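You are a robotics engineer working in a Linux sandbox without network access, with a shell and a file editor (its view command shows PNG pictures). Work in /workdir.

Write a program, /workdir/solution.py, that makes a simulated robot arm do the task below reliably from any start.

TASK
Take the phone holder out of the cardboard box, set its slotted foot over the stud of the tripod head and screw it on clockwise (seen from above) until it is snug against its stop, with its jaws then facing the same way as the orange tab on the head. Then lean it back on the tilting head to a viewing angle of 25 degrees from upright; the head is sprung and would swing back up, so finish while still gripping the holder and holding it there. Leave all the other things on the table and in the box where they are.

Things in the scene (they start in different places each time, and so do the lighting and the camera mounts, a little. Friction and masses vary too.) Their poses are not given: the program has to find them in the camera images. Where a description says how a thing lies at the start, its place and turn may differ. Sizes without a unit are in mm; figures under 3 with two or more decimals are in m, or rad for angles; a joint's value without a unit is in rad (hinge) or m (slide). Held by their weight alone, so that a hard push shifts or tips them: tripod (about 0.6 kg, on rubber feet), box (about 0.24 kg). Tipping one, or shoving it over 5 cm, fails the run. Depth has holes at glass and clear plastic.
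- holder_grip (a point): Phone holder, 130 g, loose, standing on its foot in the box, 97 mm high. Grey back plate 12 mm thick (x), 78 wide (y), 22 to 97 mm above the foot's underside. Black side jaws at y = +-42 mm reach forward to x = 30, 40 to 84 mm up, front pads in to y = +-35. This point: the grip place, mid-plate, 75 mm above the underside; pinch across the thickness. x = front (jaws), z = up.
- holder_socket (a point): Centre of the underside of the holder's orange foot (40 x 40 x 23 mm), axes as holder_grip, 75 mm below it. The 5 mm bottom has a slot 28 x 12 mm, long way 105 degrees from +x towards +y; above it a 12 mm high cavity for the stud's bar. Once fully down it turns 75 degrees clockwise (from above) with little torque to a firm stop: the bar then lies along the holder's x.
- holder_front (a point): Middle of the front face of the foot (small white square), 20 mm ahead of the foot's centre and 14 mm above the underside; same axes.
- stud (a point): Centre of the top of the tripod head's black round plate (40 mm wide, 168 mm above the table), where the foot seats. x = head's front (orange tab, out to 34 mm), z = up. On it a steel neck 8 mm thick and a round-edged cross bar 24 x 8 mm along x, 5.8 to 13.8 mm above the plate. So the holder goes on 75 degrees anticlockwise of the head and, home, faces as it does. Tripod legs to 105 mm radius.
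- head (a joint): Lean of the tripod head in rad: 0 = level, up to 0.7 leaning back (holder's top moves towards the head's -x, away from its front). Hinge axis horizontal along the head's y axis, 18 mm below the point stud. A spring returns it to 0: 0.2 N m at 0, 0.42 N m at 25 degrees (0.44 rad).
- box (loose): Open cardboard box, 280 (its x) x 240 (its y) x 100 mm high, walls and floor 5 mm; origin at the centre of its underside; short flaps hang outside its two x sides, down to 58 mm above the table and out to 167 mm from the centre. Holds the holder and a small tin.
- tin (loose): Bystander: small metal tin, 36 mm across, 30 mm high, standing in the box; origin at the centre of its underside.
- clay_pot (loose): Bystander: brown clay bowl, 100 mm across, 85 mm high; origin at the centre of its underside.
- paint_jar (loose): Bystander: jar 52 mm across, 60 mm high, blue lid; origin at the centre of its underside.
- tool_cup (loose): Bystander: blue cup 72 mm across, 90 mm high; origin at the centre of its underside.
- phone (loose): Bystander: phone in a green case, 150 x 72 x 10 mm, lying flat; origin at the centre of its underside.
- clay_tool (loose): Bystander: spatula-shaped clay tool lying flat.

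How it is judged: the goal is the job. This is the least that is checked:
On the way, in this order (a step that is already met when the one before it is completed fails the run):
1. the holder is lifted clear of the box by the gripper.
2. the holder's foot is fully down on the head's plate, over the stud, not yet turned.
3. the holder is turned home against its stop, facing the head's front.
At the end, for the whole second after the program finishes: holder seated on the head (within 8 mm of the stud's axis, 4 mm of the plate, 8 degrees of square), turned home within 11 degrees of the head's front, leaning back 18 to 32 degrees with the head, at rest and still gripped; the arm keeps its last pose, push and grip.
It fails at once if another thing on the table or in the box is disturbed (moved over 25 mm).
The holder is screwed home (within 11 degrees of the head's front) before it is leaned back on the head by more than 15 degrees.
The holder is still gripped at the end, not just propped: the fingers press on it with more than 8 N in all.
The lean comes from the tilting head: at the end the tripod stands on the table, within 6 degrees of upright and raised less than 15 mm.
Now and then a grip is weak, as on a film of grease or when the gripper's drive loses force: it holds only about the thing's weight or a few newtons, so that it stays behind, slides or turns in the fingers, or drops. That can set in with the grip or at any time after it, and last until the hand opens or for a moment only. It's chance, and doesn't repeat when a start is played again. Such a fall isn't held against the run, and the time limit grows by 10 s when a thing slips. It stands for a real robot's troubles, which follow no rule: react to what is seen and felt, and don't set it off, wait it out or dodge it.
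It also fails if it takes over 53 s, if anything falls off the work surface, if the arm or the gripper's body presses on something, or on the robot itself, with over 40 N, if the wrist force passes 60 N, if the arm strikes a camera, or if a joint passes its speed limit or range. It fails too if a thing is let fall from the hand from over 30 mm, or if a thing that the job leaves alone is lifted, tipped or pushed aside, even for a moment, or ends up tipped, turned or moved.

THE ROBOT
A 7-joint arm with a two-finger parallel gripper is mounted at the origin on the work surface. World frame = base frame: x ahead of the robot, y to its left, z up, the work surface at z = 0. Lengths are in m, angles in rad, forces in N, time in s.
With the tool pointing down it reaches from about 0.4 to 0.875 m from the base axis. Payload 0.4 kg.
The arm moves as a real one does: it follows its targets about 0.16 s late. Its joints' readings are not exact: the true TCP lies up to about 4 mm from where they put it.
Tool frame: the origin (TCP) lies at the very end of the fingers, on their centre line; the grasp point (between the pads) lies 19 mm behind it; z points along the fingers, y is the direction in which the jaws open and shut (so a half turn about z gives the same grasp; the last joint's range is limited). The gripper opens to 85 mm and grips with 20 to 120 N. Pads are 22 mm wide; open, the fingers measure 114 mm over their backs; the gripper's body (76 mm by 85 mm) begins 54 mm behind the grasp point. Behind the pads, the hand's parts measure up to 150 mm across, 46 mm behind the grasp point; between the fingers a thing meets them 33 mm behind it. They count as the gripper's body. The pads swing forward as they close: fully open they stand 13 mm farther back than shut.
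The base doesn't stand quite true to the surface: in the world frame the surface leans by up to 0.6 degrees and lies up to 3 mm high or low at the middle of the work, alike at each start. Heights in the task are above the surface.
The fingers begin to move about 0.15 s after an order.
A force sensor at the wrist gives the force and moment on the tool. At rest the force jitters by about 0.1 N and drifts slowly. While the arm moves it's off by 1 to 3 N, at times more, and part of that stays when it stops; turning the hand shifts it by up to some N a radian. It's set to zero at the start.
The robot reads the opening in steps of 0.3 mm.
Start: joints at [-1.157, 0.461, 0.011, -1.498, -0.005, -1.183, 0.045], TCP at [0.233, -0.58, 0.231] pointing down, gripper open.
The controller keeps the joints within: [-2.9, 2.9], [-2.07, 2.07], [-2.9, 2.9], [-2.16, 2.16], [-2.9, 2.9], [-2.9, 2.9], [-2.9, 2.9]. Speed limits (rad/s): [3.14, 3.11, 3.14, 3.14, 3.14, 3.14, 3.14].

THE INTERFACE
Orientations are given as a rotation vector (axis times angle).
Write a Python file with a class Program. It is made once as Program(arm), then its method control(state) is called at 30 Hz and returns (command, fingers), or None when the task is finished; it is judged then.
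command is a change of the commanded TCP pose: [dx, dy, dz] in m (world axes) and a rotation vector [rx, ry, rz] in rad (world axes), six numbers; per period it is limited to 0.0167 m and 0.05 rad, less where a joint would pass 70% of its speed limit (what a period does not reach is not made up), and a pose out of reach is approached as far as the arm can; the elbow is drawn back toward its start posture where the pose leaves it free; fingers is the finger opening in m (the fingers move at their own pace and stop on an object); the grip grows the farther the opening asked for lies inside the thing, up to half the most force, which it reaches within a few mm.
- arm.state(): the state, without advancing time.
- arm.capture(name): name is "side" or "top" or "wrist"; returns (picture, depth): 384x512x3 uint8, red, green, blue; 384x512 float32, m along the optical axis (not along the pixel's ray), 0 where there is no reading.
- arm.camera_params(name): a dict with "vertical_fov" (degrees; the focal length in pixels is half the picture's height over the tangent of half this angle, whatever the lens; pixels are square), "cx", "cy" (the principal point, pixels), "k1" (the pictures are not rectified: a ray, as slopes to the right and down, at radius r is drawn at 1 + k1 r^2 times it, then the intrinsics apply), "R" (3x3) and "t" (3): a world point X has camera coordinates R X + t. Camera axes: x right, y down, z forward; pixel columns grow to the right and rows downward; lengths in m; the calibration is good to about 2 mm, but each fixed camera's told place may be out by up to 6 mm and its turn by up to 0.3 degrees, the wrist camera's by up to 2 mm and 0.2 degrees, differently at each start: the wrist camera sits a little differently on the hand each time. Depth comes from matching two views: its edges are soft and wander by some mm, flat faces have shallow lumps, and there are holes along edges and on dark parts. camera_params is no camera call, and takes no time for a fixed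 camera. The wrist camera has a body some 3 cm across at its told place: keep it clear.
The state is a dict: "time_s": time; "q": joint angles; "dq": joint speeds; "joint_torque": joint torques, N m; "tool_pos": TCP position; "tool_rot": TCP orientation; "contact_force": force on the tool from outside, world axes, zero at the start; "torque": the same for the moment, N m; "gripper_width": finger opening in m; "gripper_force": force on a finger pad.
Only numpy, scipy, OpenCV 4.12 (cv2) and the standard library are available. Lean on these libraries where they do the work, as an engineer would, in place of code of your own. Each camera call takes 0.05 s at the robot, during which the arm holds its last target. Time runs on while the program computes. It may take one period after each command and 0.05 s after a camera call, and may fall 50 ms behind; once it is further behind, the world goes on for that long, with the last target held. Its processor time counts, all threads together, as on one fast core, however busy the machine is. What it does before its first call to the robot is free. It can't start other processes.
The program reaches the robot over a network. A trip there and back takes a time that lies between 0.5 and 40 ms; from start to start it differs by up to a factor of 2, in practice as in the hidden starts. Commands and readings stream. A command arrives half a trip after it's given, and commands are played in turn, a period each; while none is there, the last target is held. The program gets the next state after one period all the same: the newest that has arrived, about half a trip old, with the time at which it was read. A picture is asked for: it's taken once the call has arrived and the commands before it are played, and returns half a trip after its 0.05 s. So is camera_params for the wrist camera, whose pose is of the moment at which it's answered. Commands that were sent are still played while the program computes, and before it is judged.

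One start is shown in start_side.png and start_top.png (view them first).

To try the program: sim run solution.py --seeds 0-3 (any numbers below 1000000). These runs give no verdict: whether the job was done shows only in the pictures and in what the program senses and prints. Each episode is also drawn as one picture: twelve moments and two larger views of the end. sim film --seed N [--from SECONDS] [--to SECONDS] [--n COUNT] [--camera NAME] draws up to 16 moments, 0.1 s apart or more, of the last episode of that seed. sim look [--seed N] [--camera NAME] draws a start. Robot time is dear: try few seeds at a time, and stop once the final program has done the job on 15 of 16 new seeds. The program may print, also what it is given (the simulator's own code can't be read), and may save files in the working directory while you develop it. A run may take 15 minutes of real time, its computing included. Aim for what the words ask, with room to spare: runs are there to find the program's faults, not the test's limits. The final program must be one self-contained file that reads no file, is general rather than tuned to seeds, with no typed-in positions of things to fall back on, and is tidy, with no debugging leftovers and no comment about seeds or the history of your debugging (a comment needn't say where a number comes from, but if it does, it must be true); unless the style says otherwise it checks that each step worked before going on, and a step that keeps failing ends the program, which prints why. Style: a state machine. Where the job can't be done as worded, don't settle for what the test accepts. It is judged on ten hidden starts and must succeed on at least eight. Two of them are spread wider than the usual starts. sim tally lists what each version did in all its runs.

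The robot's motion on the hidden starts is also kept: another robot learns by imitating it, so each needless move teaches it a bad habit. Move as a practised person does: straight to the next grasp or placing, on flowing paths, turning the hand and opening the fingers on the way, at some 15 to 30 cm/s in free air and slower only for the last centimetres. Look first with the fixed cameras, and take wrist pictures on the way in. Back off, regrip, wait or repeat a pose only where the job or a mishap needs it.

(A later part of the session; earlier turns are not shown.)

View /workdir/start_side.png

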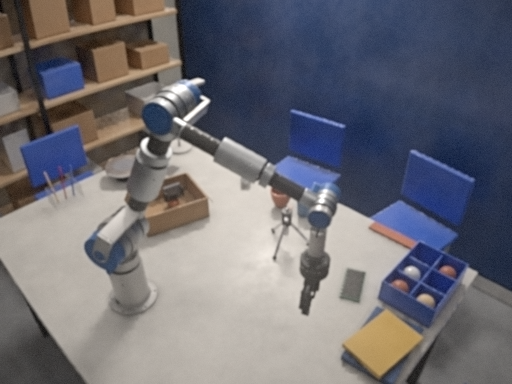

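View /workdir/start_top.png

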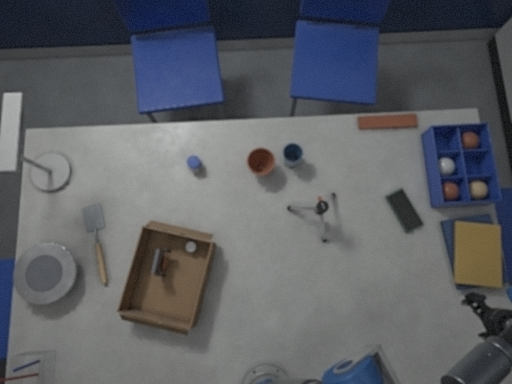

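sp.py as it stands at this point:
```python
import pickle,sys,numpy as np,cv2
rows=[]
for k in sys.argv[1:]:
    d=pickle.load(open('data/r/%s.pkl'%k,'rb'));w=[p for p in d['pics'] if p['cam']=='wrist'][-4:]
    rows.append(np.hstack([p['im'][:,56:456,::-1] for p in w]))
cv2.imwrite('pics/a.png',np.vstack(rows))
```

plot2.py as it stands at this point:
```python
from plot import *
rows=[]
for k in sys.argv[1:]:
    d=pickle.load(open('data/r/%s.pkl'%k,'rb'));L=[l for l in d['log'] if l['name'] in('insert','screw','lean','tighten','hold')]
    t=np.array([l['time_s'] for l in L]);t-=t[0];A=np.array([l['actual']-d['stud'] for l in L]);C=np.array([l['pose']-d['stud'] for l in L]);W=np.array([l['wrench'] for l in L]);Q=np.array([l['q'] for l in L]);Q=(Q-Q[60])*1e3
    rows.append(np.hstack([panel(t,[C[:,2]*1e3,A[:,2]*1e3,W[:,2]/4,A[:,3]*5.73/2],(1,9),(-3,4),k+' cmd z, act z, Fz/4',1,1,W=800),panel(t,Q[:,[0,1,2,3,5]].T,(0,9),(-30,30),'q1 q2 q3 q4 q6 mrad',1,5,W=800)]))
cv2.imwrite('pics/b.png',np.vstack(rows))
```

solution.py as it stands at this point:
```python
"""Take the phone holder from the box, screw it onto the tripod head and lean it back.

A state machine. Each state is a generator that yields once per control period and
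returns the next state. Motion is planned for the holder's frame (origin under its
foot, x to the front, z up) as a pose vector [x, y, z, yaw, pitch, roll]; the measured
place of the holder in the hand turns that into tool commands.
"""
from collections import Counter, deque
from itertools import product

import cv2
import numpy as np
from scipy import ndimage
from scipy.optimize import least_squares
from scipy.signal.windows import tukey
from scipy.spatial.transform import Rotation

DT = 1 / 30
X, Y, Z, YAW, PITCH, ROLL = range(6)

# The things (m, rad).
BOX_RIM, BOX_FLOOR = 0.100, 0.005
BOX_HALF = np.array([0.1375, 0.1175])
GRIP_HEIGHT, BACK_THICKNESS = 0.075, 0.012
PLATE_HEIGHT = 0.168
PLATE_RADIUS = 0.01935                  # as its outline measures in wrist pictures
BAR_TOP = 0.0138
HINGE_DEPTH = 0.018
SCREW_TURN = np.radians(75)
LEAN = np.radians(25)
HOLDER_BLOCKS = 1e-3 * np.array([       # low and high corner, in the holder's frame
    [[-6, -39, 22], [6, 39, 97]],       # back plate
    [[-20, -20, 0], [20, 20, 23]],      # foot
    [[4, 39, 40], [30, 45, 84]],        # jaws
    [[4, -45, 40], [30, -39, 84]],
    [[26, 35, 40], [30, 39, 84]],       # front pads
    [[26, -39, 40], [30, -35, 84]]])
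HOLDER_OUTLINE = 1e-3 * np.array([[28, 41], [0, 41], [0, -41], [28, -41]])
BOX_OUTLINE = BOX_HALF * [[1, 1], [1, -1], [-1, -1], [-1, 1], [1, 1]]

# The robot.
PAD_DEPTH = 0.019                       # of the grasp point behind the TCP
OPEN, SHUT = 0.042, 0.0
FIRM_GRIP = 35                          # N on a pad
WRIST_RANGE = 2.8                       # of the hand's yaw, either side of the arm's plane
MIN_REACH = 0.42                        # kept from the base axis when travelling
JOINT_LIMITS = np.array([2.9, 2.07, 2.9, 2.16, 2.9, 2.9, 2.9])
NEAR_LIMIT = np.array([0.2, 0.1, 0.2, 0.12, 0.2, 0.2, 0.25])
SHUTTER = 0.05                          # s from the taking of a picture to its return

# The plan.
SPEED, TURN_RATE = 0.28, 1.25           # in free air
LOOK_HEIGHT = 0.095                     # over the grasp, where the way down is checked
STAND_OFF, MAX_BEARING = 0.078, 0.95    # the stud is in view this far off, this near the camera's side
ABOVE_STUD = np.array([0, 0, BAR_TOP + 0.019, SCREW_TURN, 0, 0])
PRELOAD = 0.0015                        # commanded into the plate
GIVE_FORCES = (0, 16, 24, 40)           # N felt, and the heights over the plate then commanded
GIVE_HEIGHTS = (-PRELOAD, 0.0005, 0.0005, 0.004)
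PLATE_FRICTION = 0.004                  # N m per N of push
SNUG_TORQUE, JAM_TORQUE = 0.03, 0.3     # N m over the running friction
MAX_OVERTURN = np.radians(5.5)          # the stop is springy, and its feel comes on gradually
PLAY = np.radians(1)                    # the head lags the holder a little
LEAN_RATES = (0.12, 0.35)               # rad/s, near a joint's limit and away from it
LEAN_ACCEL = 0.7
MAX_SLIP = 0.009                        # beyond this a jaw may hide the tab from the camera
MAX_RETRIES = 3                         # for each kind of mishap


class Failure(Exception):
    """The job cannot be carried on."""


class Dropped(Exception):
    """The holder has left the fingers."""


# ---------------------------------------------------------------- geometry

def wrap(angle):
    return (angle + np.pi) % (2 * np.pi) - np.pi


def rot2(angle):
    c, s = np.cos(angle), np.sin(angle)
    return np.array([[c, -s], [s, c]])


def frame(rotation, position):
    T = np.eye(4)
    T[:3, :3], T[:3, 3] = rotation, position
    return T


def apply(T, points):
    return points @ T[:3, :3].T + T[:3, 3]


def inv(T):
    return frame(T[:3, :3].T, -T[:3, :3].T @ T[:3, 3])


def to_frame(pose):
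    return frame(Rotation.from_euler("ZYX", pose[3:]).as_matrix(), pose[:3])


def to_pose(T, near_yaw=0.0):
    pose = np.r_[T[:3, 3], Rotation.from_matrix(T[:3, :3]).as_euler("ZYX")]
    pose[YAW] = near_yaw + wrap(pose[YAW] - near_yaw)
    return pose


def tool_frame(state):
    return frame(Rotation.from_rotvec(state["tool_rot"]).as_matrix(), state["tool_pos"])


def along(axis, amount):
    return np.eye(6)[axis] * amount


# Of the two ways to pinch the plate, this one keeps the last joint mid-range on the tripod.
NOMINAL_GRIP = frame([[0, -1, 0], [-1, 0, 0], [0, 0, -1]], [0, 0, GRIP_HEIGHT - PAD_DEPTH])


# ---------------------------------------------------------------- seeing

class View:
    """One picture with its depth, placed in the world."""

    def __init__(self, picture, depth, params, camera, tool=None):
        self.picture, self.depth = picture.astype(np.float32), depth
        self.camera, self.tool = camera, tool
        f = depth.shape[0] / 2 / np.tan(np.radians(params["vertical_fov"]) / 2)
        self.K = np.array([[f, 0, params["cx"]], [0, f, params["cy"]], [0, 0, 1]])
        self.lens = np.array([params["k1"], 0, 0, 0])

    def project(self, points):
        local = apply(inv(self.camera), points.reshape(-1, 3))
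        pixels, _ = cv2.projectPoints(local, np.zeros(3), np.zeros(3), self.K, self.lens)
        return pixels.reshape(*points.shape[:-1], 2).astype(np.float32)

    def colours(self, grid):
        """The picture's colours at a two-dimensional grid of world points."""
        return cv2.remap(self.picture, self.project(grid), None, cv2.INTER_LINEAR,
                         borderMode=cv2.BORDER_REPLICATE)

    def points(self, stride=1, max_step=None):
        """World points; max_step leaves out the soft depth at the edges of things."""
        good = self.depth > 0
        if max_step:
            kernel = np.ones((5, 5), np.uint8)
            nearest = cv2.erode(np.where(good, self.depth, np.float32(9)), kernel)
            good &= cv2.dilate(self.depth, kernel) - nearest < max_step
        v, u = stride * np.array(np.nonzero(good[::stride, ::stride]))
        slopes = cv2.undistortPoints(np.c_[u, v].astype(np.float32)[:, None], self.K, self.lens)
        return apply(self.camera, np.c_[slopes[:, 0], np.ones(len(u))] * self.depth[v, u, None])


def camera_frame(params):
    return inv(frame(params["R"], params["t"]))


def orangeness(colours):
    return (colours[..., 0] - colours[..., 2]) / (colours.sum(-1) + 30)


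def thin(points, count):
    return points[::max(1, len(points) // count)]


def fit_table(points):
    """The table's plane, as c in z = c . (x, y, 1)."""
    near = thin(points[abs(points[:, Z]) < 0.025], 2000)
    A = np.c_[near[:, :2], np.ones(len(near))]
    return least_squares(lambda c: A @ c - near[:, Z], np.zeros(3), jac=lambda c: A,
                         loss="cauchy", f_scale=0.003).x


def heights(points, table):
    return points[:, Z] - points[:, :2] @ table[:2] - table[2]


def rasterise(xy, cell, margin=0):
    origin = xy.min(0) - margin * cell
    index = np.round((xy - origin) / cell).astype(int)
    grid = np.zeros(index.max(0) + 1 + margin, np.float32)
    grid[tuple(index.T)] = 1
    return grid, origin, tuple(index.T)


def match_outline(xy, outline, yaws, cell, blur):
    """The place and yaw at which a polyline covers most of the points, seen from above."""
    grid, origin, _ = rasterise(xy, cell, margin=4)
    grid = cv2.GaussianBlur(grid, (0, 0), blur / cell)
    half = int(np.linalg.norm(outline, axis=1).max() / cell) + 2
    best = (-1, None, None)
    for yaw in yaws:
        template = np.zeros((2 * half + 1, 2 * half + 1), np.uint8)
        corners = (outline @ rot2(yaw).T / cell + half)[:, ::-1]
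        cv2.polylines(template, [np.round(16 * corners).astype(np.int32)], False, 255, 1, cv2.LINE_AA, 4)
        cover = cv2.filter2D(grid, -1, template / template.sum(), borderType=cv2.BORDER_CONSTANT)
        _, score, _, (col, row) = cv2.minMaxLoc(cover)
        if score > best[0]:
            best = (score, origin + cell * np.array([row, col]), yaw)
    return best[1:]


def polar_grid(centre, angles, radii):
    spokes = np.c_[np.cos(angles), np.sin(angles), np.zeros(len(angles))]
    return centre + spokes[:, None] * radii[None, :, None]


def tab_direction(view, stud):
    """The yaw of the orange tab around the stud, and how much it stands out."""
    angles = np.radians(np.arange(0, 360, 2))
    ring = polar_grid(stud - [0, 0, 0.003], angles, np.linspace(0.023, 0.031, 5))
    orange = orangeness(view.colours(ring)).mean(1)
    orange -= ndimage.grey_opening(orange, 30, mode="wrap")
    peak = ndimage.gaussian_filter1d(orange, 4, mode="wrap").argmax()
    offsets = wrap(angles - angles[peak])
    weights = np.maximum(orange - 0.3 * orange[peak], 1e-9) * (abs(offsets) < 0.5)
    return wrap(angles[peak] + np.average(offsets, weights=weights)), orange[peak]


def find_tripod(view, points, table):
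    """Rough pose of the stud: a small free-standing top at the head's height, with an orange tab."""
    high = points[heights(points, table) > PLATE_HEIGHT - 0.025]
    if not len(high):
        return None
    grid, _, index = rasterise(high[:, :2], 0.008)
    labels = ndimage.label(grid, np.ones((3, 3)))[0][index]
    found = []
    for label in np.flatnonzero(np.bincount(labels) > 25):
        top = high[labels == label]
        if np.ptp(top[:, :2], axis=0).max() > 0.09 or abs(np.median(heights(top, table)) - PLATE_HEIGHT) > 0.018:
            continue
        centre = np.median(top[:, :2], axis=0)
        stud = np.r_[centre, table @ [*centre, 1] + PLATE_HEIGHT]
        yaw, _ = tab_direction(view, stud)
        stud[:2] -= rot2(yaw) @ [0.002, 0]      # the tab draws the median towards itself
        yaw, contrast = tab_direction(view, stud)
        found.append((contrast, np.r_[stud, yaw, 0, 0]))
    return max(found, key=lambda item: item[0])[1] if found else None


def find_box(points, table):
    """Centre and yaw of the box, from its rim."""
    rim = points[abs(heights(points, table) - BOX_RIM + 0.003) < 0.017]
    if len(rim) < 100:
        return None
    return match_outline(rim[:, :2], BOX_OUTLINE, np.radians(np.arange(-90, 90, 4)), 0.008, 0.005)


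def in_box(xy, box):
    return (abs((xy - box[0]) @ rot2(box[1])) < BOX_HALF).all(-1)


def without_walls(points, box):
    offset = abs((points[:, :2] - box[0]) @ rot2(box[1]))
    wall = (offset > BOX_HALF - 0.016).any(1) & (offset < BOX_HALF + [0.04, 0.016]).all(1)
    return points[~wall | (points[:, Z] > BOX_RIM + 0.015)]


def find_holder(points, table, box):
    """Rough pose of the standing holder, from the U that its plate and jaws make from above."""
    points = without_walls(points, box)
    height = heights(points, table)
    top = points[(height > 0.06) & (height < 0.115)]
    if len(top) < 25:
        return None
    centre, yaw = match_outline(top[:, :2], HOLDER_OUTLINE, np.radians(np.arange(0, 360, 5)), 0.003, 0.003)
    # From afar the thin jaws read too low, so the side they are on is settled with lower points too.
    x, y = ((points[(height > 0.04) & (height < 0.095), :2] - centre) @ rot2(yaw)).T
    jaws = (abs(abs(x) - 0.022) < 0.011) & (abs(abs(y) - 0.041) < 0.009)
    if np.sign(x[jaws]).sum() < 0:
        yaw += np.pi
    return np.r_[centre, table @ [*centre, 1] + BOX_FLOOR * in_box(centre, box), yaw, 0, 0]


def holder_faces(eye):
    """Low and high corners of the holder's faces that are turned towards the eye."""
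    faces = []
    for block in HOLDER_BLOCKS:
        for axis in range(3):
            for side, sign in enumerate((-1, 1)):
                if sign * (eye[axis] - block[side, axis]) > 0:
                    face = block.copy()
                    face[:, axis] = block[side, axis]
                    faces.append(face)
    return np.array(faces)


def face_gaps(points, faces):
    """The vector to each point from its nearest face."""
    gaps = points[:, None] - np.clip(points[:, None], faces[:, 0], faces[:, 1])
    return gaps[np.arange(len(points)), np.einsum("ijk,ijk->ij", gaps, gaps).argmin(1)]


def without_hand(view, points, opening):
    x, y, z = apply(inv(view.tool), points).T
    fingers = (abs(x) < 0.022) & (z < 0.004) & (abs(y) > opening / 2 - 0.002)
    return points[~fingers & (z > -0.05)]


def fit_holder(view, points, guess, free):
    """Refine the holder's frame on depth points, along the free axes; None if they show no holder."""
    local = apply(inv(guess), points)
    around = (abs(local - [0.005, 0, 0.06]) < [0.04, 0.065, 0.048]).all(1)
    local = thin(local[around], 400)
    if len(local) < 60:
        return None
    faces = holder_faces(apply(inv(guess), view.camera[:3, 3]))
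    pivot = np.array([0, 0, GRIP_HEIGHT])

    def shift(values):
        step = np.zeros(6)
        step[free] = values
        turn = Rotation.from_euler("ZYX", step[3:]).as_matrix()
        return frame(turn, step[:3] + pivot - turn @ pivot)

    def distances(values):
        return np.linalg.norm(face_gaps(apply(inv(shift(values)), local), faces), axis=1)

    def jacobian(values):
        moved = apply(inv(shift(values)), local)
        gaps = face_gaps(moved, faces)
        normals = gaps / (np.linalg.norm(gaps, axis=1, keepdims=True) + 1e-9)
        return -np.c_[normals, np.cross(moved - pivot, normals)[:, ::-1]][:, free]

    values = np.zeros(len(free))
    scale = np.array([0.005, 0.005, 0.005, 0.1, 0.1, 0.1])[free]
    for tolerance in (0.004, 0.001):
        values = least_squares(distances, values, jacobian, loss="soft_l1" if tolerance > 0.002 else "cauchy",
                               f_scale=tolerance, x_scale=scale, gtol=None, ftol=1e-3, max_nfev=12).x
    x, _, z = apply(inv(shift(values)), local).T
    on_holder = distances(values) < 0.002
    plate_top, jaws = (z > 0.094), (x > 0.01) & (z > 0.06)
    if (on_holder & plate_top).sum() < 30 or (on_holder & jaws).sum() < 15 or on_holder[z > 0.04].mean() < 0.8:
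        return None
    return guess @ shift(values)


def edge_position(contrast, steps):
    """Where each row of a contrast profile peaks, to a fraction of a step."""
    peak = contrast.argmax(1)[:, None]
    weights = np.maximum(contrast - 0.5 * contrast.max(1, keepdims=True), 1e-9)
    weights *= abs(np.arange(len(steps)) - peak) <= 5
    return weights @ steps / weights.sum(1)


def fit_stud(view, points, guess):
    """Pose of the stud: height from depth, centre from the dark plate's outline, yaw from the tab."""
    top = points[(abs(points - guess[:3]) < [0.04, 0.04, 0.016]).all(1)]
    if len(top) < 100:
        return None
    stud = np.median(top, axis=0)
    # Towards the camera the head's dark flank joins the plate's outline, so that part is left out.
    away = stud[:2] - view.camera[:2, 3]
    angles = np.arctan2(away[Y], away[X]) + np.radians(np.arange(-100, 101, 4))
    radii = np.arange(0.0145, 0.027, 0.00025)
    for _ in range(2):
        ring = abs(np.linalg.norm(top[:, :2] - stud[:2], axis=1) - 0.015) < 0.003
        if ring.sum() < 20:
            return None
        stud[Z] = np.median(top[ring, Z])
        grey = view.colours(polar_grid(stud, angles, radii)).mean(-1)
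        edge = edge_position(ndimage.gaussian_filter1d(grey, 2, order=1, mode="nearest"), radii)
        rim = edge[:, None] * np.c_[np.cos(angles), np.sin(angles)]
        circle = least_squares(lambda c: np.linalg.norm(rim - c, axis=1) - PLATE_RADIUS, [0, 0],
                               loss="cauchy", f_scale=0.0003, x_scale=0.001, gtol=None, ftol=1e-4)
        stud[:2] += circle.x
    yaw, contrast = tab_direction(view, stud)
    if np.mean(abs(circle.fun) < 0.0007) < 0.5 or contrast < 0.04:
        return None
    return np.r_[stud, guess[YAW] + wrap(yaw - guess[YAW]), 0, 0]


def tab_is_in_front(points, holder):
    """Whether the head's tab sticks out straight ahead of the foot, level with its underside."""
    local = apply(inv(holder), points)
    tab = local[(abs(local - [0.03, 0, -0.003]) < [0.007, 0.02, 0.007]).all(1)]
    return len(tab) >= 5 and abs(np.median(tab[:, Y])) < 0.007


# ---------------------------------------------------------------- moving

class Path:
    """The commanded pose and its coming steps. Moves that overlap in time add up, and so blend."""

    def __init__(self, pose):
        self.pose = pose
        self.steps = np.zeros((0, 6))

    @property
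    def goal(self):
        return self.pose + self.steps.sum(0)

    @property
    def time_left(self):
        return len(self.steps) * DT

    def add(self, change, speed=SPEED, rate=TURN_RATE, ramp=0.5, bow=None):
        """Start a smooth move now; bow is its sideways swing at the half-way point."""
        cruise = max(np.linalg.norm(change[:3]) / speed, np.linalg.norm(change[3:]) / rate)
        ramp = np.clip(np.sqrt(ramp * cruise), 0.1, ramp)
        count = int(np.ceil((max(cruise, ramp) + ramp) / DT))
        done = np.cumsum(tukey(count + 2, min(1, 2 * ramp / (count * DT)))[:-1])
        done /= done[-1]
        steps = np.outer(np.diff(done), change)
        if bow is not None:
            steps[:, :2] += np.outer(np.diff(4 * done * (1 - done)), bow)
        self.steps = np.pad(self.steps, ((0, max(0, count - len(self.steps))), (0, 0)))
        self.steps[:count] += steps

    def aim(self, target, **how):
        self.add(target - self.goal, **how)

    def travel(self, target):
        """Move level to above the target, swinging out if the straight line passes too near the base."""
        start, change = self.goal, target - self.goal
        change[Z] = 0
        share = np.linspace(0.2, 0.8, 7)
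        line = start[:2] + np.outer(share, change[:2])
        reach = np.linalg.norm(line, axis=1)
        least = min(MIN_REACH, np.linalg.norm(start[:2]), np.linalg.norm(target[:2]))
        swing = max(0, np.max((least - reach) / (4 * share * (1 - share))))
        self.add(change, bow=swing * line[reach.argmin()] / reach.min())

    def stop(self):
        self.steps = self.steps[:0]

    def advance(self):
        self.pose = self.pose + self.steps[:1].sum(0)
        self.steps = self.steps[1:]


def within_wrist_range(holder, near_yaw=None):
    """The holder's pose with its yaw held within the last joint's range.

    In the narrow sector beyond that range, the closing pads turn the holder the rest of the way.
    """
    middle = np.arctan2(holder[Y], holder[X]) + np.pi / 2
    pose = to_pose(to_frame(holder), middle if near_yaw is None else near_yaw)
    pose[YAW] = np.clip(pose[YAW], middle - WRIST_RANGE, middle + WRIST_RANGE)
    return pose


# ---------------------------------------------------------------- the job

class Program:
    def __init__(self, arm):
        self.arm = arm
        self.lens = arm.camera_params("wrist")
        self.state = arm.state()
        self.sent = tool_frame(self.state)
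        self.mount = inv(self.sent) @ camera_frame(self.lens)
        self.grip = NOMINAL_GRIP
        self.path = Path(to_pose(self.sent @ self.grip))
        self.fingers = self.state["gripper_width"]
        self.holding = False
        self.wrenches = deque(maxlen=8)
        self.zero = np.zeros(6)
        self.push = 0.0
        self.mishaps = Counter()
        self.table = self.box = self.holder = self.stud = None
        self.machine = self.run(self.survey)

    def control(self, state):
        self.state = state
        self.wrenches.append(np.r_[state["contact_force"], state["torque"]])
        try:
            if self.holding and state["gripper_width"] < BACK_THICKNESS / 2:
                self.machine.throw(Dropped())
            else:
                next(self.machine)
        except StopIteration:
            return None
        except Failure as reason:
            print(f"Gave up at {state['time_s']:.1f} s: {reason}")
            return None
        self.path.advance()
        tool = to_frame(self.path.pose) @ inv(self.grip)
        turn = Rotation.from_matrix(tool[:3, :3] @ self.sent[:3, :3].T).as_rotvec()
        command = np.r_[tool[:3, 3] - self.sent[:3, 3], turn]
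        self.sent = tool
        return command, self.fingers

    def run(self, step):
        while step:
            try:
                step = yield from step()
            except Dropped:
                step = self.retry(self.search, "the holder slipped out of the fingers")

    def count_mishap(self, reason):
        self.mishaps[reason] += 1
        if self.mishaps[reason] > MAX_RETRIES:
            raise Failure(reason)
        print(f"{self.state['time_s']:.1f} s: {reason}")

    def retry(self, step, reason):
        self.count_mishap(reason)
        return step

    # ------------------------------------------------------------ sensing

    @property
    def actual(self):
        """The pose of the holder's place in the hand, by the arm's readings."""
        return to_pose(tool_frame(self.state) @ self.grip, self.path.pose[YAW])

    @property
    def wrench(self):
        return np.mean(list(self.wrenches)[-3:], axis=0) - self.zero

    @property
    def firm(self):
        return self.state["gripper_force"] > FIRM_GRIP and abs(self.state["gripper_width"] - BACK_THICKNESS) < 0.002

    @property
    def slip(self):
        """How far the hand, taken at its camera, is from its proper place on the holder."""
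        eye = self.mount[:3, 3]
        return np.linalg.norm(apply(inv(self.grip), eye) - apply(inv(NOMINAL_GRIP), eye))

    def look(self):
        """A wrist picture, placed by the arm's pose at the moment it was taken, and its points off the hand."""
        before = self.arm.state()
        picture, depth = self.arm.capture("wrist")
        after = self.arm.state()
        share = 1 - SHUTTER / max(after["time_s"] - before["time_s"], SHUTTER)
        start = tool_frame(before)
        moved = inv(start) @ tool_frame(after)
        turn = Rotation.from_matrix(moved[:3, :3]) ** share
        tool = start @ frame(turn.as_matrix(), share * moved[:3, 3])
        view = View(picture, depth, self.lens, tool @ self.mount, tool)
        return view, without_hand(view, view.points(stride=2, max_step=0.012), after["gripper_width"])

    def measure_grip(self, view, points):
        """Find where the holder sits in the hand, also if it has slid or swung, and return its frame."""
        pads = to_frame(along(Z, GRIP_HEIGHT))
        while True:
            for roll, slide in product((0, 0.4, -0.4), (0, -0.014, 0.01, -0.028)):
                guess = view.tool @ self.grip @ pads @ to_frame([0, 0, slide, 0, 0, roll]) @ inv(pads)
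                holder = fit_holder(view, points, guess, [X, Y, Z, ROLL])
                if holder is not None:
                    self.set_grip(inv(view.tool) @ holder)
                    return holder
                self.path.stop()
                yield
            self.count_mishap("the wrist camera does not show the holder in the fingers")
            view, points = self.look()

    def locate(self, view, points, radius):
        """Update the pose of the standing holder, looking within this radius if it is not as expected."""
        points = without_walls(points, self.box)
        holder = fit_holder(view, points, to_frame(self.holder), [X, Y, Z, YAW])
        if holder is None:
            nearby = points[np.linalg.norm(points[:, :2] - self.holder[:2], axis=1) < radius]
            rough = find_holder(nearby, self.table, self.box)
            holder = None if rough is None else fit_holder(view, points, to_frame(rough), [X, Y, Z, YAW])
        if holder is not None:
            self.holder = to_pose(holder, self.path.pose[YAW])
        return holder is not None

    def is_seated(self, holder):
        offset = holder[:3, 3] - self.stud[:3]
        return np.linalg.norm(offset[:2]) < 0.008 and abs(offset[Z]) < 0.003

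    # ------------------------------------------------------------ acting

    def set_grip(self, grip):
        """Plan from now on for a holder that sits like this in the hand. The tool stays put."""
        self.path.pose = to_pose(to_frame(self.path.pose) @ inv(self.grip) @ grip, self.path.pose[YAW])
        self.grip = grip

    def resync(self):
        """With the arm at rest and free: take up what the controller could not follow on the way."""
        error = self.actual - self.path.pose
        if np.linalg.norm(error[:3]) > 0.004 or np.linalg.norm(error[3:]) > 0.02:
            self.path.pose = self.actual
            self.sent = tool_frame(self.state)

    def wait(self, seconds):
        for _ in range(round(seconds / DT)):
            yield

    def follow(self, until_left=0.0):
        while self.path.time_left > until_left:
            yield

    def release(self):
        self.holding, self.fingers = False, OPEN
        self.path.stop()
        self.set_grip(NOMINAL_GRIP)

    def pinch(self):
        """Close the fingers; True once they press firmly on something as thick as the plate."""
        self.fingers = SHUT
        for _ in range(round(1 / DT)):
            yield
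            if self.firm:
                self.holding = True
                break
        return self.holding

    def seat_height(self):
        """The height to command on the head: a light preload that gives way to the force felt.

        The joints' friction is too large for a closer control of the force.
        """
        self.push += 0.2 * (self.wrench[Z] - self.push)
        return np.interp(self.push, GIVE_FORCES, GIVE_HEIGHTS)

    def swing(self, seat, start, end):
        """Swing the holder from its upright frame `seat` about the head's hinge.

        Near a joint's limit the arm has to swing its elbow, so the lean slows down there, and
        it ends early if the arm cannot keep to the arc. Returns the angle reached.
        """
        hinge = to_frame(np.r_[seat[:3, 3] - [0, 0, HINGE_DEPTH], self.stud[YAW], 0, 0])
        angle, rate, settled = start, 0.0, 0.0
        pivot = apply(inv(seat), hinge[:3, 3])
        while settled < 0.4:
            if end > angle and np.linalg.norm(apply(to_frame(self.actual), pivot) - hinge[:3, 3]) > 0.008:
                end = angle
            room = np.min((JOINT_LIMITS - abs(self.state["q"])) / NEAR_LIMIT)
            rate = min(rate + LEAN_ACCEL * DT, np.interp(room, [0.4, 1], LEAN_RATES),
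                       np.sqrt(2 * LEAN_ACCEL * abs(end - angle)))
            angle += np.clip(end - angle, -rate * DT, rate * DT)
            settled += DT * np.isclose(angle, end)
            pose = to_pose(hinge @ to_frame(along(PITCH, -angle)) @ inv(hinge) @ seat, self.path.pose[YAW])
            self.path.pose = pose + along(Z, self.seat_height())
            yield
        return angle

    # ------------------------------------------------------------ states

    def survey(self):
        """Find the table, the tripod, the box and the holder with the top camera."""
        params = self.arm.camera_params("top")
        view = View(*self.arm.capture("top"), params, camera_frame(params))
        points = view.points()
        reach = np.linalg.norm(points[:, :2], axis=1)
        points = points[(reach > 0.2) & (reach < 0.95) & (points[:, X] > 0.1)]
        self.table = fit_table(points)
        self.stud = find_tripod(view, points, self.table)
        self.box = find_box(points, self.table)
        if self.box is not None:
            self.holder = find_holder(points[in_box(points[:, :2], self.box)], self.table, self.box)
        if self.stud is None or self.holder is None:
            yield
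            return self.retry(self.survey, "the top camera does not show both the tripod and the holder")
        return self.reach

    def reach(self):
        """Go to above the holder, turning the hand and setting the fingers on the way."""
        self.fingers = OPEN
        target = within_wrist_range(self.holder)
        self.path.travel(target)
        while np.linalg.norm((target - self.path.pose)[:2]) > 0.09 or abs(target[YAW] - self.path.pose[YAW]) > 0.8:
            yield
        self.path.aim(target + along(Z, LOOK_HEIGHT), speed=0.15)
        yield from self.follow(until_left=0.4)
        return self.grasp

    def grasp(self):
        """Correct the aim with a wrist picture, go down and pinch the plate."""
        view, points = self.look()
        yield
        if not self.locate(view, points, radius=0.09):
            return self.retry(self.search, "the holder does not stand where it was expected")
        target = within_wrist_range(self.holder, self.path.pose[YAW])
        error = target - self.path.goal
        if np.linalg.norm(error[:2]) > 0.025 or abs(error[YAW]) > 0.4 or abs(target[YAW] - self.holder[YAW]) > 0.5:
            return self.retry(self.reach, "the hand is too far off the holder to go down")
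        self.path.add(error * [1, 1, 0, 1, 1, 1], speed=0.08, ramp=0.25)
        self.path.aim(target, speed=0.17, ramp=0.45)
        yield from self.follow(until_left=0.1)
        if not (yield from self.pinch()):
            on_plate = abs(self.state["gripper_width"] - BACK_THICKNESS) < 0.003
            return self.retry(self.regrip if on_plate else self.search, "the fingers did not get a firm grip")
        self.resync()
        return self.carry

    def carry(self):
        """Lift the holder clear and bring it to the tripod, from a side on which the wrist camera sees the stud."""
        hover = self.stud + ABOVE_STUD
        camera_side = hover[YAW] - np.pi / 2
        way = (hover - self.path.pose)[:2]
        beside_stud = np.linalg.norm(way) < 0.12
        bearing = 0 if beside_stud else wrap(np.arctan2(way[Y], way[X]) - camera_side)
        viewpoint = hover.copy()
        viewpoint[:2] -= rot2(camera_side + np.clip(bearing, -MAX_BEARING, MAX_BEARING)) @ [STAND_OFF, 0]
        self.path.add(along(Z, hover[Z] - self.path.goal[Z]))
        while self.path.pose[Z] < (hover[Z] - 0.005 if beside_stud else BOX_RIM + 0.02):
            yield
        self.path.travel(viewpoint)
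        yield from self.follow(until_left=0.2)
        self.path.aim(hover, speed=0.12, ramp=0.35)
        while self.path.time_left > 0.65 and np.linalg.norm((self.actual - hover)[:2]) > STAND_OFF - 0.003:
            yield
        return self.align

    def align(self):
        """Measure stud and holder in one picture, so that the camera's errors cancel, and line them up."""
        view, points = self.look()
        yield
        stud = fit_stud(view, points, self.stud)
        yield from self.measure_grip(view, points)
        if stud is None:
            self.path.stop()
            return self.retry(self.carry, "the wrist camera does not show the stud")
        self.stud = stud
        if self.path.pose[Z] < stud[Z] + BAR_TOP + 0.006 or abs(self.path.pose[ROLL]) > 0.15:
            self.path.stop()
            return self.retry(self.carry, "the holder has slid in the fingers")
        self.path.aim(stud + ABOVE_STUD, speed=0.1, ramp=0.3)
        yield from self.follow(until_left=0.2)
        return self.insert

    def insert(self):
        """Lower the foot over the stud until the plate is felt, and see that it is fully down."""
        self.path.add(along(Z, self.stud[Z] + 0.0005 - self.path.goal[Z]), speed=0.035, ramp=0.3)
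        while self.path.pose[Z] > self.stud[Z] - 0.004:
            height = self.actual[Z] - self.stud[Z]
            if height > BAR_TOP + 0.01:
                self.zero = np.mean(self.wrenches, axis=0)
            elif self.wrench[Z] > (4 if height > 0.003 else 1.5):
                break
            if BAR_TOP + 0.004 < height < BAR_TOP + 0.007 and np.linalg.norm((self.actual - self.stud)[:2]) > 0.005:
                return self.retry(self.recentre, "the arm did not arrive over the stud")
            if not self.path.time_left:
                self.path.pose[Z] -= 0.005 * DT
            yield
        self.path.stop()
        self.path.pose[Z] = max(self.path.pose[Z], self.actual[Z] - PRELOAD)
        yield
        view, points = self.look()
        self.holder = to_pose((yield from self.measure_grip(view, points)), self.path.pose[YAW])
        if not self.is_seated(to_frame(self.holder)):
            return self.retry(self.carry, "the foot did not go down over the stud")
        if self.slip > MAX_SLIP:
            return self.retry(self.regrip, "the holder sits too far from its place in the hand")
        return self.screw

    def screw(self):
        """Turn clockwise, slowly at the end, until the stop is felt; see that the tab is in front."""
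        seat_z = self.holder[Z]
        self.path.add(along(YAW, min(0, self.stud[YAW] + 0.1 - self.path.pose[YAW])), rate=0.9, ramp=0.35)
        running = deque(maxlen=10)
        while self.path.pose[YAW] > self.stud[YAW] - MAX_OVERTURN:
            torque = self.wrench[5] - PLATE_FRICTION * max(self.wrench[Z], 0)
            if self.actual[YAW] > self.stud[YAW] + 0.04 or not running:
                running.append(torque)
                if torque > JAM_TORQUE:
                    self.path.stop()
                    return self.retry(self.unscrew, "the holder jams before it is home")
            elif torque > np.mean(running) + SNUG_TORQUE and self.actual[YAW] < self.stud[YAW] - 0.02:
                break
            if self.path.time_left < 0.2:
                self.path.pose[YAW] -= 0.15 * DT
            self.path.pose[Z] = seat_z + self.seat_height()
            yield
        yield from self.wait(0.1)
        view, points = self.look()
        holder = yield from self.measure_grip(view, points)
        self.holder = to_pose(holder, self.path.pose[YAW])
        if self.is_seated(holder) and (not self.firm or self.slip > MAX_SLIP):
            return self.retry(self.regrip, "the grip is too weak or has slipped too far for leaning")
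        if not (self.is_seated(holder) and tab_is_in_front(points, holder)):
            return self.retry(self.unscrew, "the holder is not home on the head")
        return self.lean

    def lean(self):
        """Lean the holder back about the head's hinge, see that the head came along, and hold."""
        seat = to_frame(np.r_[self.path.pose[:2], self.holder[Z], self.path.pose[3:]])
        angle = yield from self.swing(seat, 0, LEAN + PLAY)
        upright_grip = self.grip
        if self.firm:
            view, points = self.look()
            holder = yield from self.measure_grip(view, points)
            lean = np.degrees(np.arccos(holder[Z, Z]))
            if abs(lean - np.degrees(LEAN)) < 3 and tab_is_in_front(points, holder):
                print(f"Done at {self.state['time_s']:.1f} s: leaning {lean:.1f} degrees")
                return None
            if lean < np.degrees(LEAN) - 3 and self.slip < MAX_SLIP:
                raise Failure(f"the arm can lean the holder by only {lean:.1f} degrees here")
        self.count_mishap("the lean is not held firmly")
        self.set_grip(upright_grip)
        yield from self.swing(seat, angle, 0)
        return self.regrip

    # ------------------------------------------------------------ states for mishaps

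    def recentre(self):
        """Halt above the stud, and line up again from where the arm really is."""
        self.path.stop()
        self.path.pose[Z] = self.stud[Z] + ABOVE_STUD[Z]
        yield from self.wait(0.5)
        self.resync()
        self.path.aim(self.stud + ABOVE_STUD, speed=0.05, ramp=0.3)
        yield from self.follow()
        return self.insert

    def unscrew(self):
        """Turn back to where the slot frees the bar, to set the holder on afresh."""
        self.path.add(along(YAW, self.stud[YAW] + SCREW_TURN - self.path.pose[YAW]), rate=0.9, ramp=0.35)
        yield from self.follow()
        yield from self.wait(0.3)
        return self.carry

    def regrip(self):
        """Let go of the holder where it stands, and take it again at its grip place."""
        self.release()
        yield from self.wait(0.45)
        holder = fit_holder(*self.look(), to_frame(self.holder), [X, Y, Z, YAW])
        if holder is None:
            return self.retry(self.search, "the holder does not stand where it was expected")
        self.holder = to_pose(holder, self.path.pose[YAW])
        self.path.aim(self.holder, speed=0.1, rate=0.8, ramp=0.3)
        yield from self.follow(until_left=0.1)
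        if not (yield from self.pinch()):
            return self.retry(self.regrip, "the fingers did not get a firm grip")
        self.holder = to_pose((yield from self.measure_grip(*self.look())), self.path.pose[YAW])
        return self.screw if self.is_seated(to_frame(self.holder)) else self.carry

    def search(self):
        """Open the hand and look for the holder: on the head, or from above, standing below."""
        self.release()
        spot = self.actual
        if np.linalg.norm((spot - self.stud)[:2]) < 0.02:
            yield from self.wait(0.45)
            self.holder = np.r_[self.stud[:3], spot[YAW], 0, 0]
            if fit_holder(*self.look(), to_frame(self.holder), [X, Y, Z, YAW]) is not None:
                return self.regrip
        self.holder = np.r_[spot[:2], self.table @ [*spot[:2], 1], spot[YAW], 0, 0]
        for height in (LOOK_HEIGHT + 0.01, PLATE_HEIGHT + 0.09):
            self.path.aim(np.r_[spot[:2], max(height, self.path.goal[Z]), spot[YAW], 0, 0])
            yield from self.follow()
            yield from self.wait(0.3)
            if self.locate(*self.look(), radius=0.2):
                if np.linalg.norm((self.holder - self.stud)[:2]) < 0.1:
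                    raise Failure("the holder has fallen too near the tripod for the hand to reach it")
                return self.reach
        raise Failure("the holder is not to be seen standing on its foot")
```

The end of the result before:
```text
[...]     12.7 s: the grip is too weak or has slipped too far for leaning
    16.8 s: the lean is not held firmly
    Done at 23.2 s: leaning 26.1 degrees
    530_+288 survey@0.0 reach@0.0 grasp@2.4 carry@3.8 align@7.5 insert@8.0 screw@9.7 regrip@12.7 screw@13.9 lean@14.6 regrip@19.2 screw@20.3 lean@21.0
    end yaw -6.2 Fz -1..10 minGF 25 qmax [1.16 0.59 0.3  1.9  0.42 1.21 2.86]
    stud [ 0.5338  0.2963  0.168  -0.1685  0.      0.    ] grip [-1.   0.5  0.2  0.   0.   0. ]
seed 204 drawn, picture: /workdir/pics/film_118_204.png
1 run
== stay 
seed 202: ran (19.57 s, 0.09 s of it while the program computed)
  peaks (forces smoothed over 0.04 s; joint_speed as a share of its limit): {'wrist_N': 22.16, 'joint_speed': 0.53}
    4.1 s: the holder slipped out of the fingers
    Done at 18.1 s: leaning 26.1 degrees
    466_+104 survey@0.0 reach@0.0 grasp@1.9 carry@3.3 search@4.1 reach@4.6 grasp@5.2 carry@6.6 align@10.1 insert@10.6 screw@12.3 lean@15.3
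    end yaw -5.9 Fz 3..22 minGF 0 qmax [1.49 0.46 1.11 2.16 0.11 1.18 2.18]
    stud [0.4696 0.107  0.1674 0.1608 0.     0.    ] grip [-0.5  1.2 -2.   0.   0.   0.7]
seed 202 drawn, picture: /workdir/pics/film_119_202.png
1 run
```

```bash
cd /workdir; sed -i 's/(on_holder & jaws).sum() < 15/(on_holder \& jaws).sum() < 10/' solution.py; grep -n "jaws).sum" solution.py; python3 -m pyflakes solution.py 2>/dev/null; awk 'length>120' solution.py; sim run solution.py --seeds 5000-5015 | tee final.log | grep -v -e printed
```

```text
337:    if (on_holder & plate_top).sum() < 30 or (on_holder & jaws).sum() < 10 or on_holder[z > 0.04].mean() < 0.8:
seed 5000: ran (15.88 s, 0.07 s of it while the program computed)
  peaks (forces smoothed over 0.04 s; joint_speed as a share of its limit): {'wrist_N': 27.55, 'joint_speed': 0.28}
    Done at 14.5 s: leaning 26.0 degrees
seed 5001: ran (15.88 s, 0.07 s of it while the program computed)
  peaks (forces smoothed over 0.04 s; joint_speed as a share of its limit): {'wrist_N': 25.55, 'joint_speed': 0.26}
    Done at 14.5 s: leaning 25.7 degrees
seed 5002: ran (16.13 s, 0.05 s of it while the program computed)
  peaks (forces smoothed over 0.04 s; joint_speed as a share of its limit): {'wrist_N': 24.85, 'joint_speed': 0.26}
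    Done at 14.8 s: leaning 26.1 degrees
seed 5003: ran (15.12 s, 0.13 s of it while the program computed)
  peaks (forces smoothed over 0.04 s; joint_speed as a share of its limit): {'wrist_N': 20.02, 'joint_speed': 0.28}
    Done at 13.8 s: leaning 26.1 degrees
seed 5004: ran (17.51 s, 0.12 s of it while the program computed)
  peaks (forces smoothed over 0.04 s; joint_speed as a share of its limit): {'wrist_N': 21.13, 'joint_speed': 0.29}
    Done at 16.1 s: leaning 25.8 degrees
seed 5005: ran (17.25 s)
  peaks (forces smoothed over 0.04 s; joint_speed as a share of its limit): {'wrist_N': 24.14, 'joint_speed': 0.27}
    Done at 15.9 s: leaning 25.8 degrees
seed 5006: ran (16.17 s, 0.07 s of it while the program computed)
  peaks (forces smoothed over 0.04 s; joint_speed as a share of its limit): {'wrist_N': 19.69, 'joint_speed': 0.28}
    Done at 14.8 s: leaning 26.1 degrees
seed 5007: ran (17.16 s, 0.11 s of it while the program computed)
  peaks (forces smoothed over 0.04 s; joint_speed as a share of its limit): {'wrist_N': 24.81, 'joint_speed': 0.29}
    Done at 15.8 s: leaning 25.9 degrees
seed 5008: ran (15.21 s, 0.06 s of it while the program computed)
  peaks (forces smoothed over 0.04 s; joint_speed as a share of its limit): {'wrist_N': 27.36, 'joint_speed': 0.47}
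    Done at 13.9 s: leaning 26.0 degrees
seed 5009: ran (17.87 s, 0.05 s of it while the program computed)
  peaks (forces smoothed over 0.04 s; joint_speed as a share of its limit): {'wrist_N': 24.72, 'joint_speed': 0.28}
    Done at 16.5 s: leaning 25.9 degrees
seed 5010: ran (15.54 s, 0.06 s of it while the program computed)
  peaks (forces smoothed over 0.04 s; joint_speed as a share of its limit): {'wrist_N': 27.05, 'joint_speed': 0.26}
    Done at 14.2 s: leaning 26.1 degrees
seed 5011: ran (15.43 s, 0.08 s of it while the program computed)
  peaks (forces smoothed over 0.04 s; joint_speed as a share of its limit): {'wrist_N': 27.43, 'joint_speed': 0.47}
    Done at 14.1 s: leaning 26.0 degrees
seed 5012: ran (15.11 s, 0.06 s of it while the program computed)
  peaks (forces smoothed over 0.04 s; joint_speed as a share of its limit): {'wrist_N': 21.24, 'joint_speed': 0.3}
    Done at 13.8 s: leaning 26.2 degrees
seed 5013: ran (16.13 s, 0.05 s of it while the program computed)
  peaks (forces smoothed over 0.04 s; joint_speed as a share of its limit): {'wrist_N': 25.9, 'joint_speed': 0.48}
    Done at 14.8 s: leaning 26.0 degrees
seed 5014: ran (16.13 s, 0.08 s of it while the program computed)
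  peaks (forces smoothed over 0.04 s; joint_speed as a share of its limit): {'wrist_N': 26.1, 'joint_speed': 0.56}
    Done at 14.8 s: leaning 26.1 degrees
seed 5015: ran (16.87 s, 0.06 s of it while the program computed)
  peaks (forces smoothed over 0.04 s; joint_speed as a share of its limit): {'wrist_N': 26.92, 'joint_speed': 0.28}
    Done at 15.5 s: leaning 25.9 degrees
seed 5000 drawn, picture: /workdir/pics/film_135_5000.png
seed 5001 drawn, picture: /workdir/pics/film_135_5001.png
seed 5002 drawn, picture: /workdir/pics/film_135_5002.png
seed 5003 drawn, picture: /workdir/pics/film_135_5003.png
seed 5004 drawn, picture: /workdir/pics/film_135_5004.png
seed 5005 drawn, picture: /workdir/pics/film_135_5005.png
seed 5006 drawn, picture: /workdir/pics/film_135_5006.png
seed 5007 drawn, picture: /workdir/pics/film_135_5007.png
seed 5008 drawn, picture: /workdir/pics/film_135_5008.png
seed 5009 drawn, picture: /workdir/pics/film_135_5009.png
seed 5010 drawn, picture: /workdir/pics/film_135_5010.png
seed 5011 drawn, picture: /workdir/pics/film_135_5011.png
seed 5012 drawn, picture: /workdir/pics/film_135_5012.png
seed 5013 drawn, picture: /workdir/pics/film_135_5013.png
seed 5014 drawn, picture: /workdir/pics/film_135_5014.png
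seed 5015 drawn, picture: /workdir/pics/film_135_5015.png
16 run
```

```bash
cd /workdir; python3 - <<'E'
import cv2,numpy as np
W=[];D=[]
for s in range(5000,5016):
    I=cv2.imread(f'pics/film_135_{s}.png');w=I[675:,:600];c=cv2.resize(w[90:330,190:470],(392,336),interpolation=cv2.INTER_CUBIC);cv2.putText(c,str(s),(4,16),0,.6,(0,255,255));W.append(c)
    a=cv2.resize(I[60:170,70:250],None,fx=2.2,fy=2.2,interpolation=cv2.INTER_CUBIC);b=cv2.resize(I[510:620,970:1150],None,fx=2.2,fy=2.2,interpolation=cv2.INTER_CUBIC)
    D.append(np.dstack([a[...,1],b[...,1],b[...,1]]))
cv2.imwrite('pics/a.png',np.vstack([np.hstack(W[i:i+4]) for i in range(0,16,4)]));cv2.imwrite('pics/b.png',np.vstack([np.hstack(D[i:i+4]) for i in range(0,16,4)]))
E
sim tally | tail -25
```

View /workdir/pics/a.png

View /workdir/pics/b.png

```text
versions 1-14: 104 runs
version 15, devf_slid.py: 1 runs, on seeds 206; peak wrist force 20 N, highest fall 0 mm, largest shift of a thing to be left alone 0 mm
version 16, devf_onstud.py: 1 runs, on seeds 207; peak wrist force 35 N, highest fall 4 mm, largest shift of a thing to be left alone 0 mm
version 17, devf_transit.py: 1 runs, on seeds 208; peak wrist force 4 N, highest fall 137 mm, largest shift of a thing to be left alone 0 mm
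version 18, devf_lift.py: 1 runs, on seeds 209; peak wrist force 27 N, highest fall 28 mm, largest shift of a thing to be left alone 0 mm
version 19, devf_slid.py: 1 runs, on seeds 206; peak wrist force 20 N, highest fall 0 mm, largest shift of a thing to be left alone 0 mm
version 20, devf_slid.py: 1 runs, on seeds 206; peak wrist force 25 N, highest fall 0 mm, largest shift of a thing to be left alone 0 mm
version 21, dev.py: 5 runs, on seeds 110-112,115-116; peak wrist force 27 N, highest fall 0 mm, largest shift of a thing to be left alone 0 mm
version 22, devf_miss.py: 1 runs, on seeds 203; peak wrist force 24 N, highest fall 0 mm, largest shift of a thing to be left alone 0 mm
version 23, devf_slid.py: 1 runs, on seeds 206; peak wrist force 24 N, highest fall 0 mm, largest shift of a thing to be left alone 0 mm
version 24, devf_weak2.py: 1 runs, on seeds 204; peak wrist force 9 N, highest fall 0 mm, largest shift of a thing to be left alone 0 mm
version 25, devf_stay.py: 1 runs, on seeds 202; peak wrist force 22 N, highest fall 0 mm, largest shift of a thing to be left alone 0 mm
version 26, solution.py as it stands: 16 runs, on seeds 5000-5015; peak wrist force 28 N, highest fall 0 mm, largest shift of a thing to be left alone 0 mm
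```

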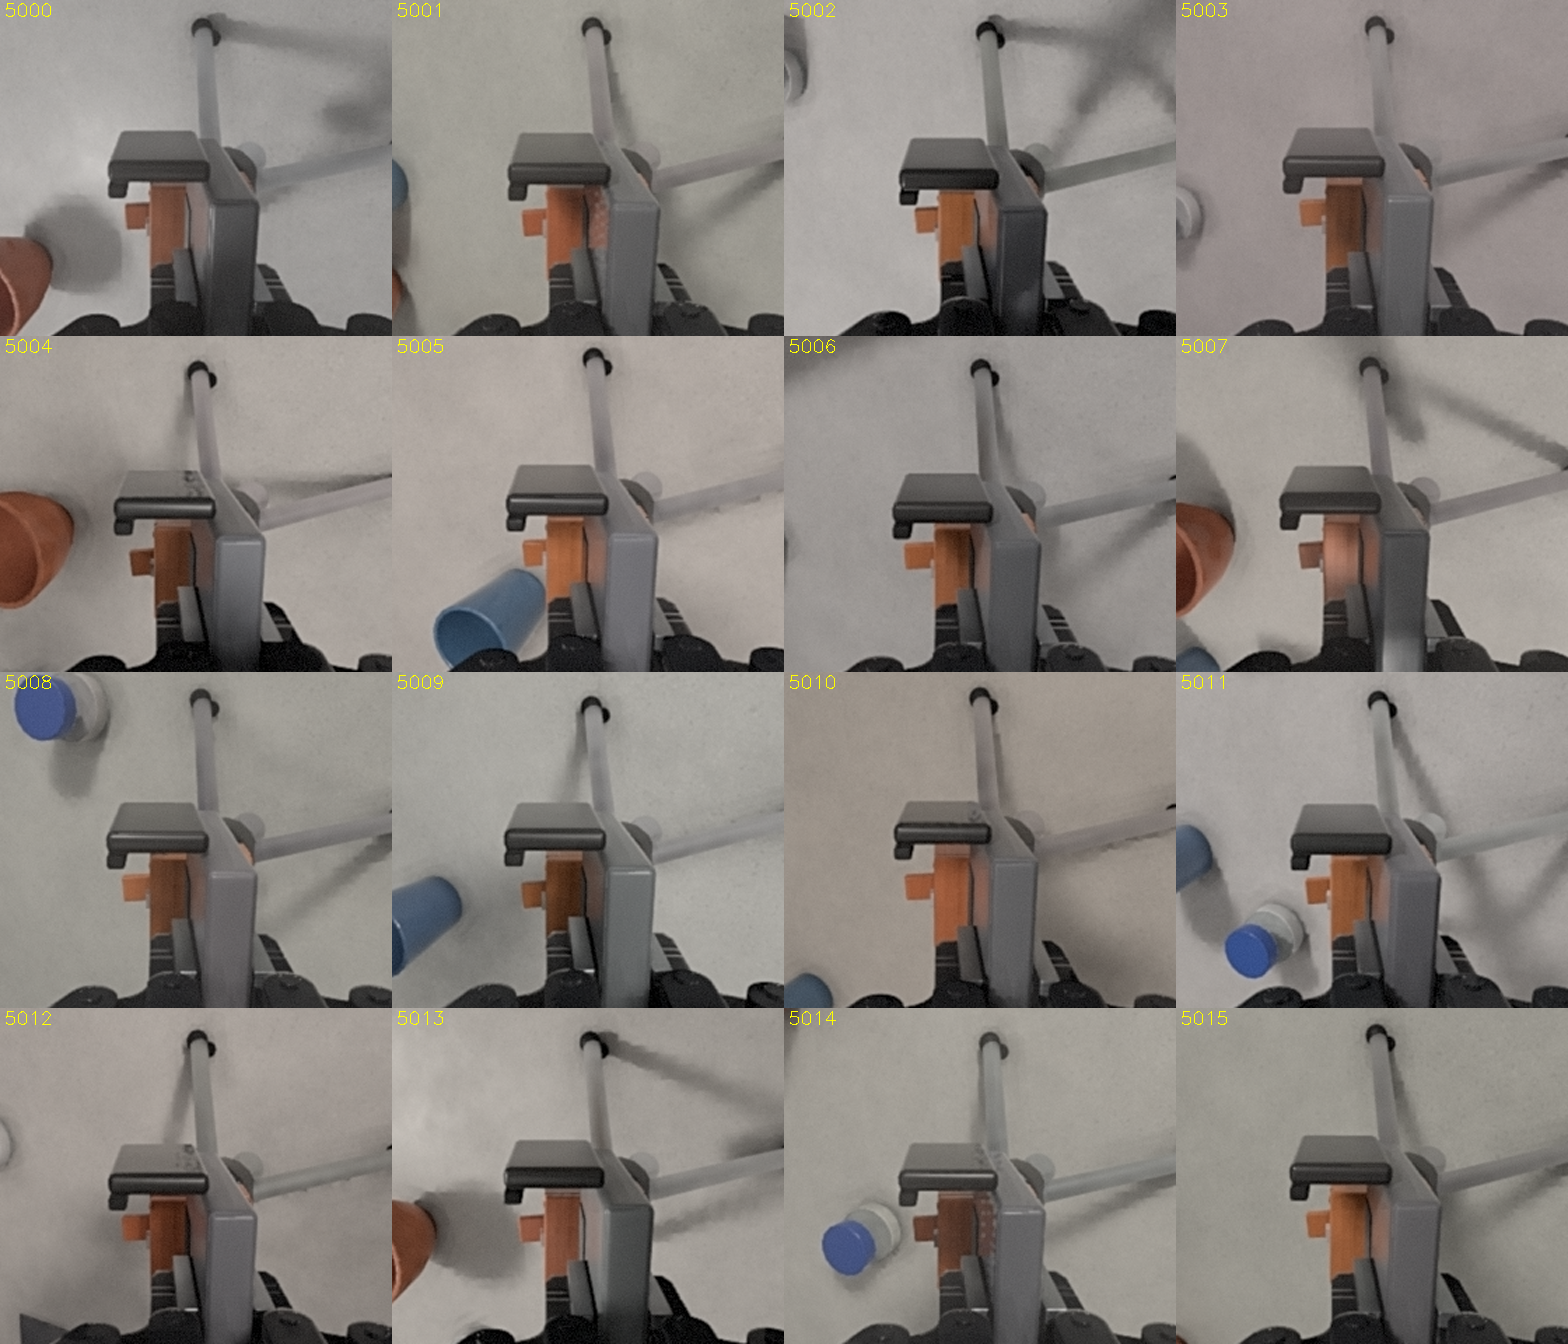

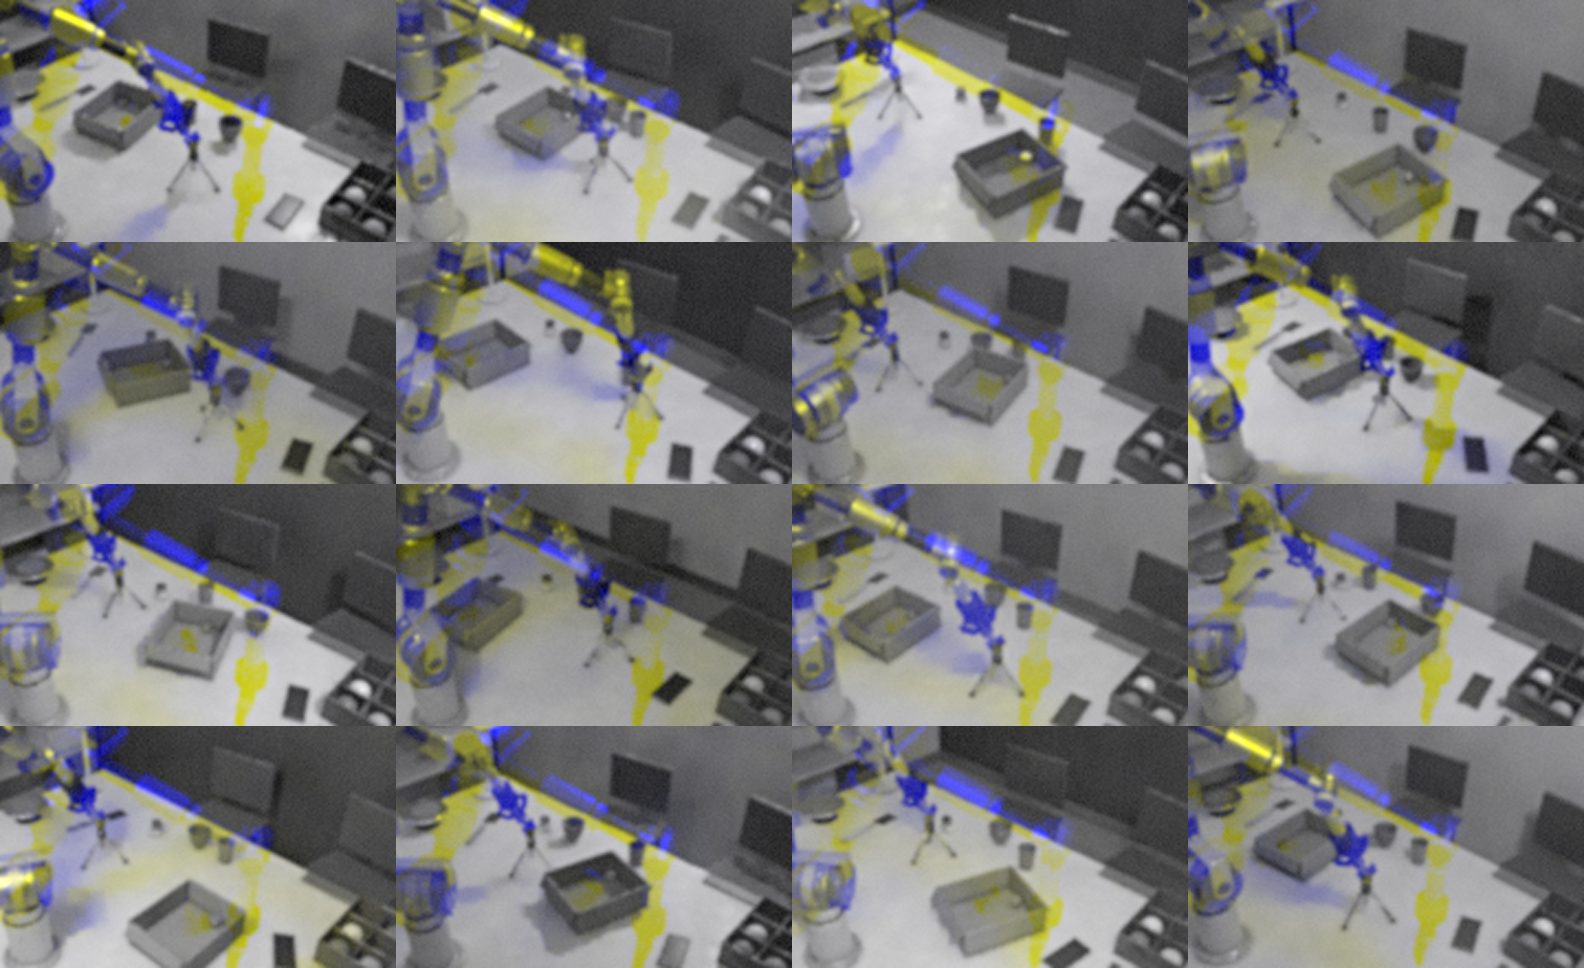

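```bash
cd /workdir; python3 - <<'E'
import ast,re
s=open('solution.py').read();t=ast.parse(s)
names=[n.name for n in ast.walk(t) if isinstance(n,ast.FunctionDef)]+re.findall(r'\b[A-Z][A-Z_]{2,}\b',s)
print('unused:',{n for n in names if len(re.findall(r'\b%s\b'%n,s))<2},len(s.splitlines()),'lines')
E
grep -nE "seed|open\(|pickle|debug" solution.py; rm -f dev.py devf_*.py probe*.py v_prev.py; sim tally | tail -1
```

```text
unused: {'BORDER_REPLICATE', 'BORDER_CONSTANT', 'TCP', 'LINE_AA', 'INTER_LINEAR'} 845 lines
version 26, solution.py as it stands: 16 runs, on seeds 5000-5015; peak wrist force 28 N, highest fall 0 mm, largest shift of a thing to be left alone 0 mm
```

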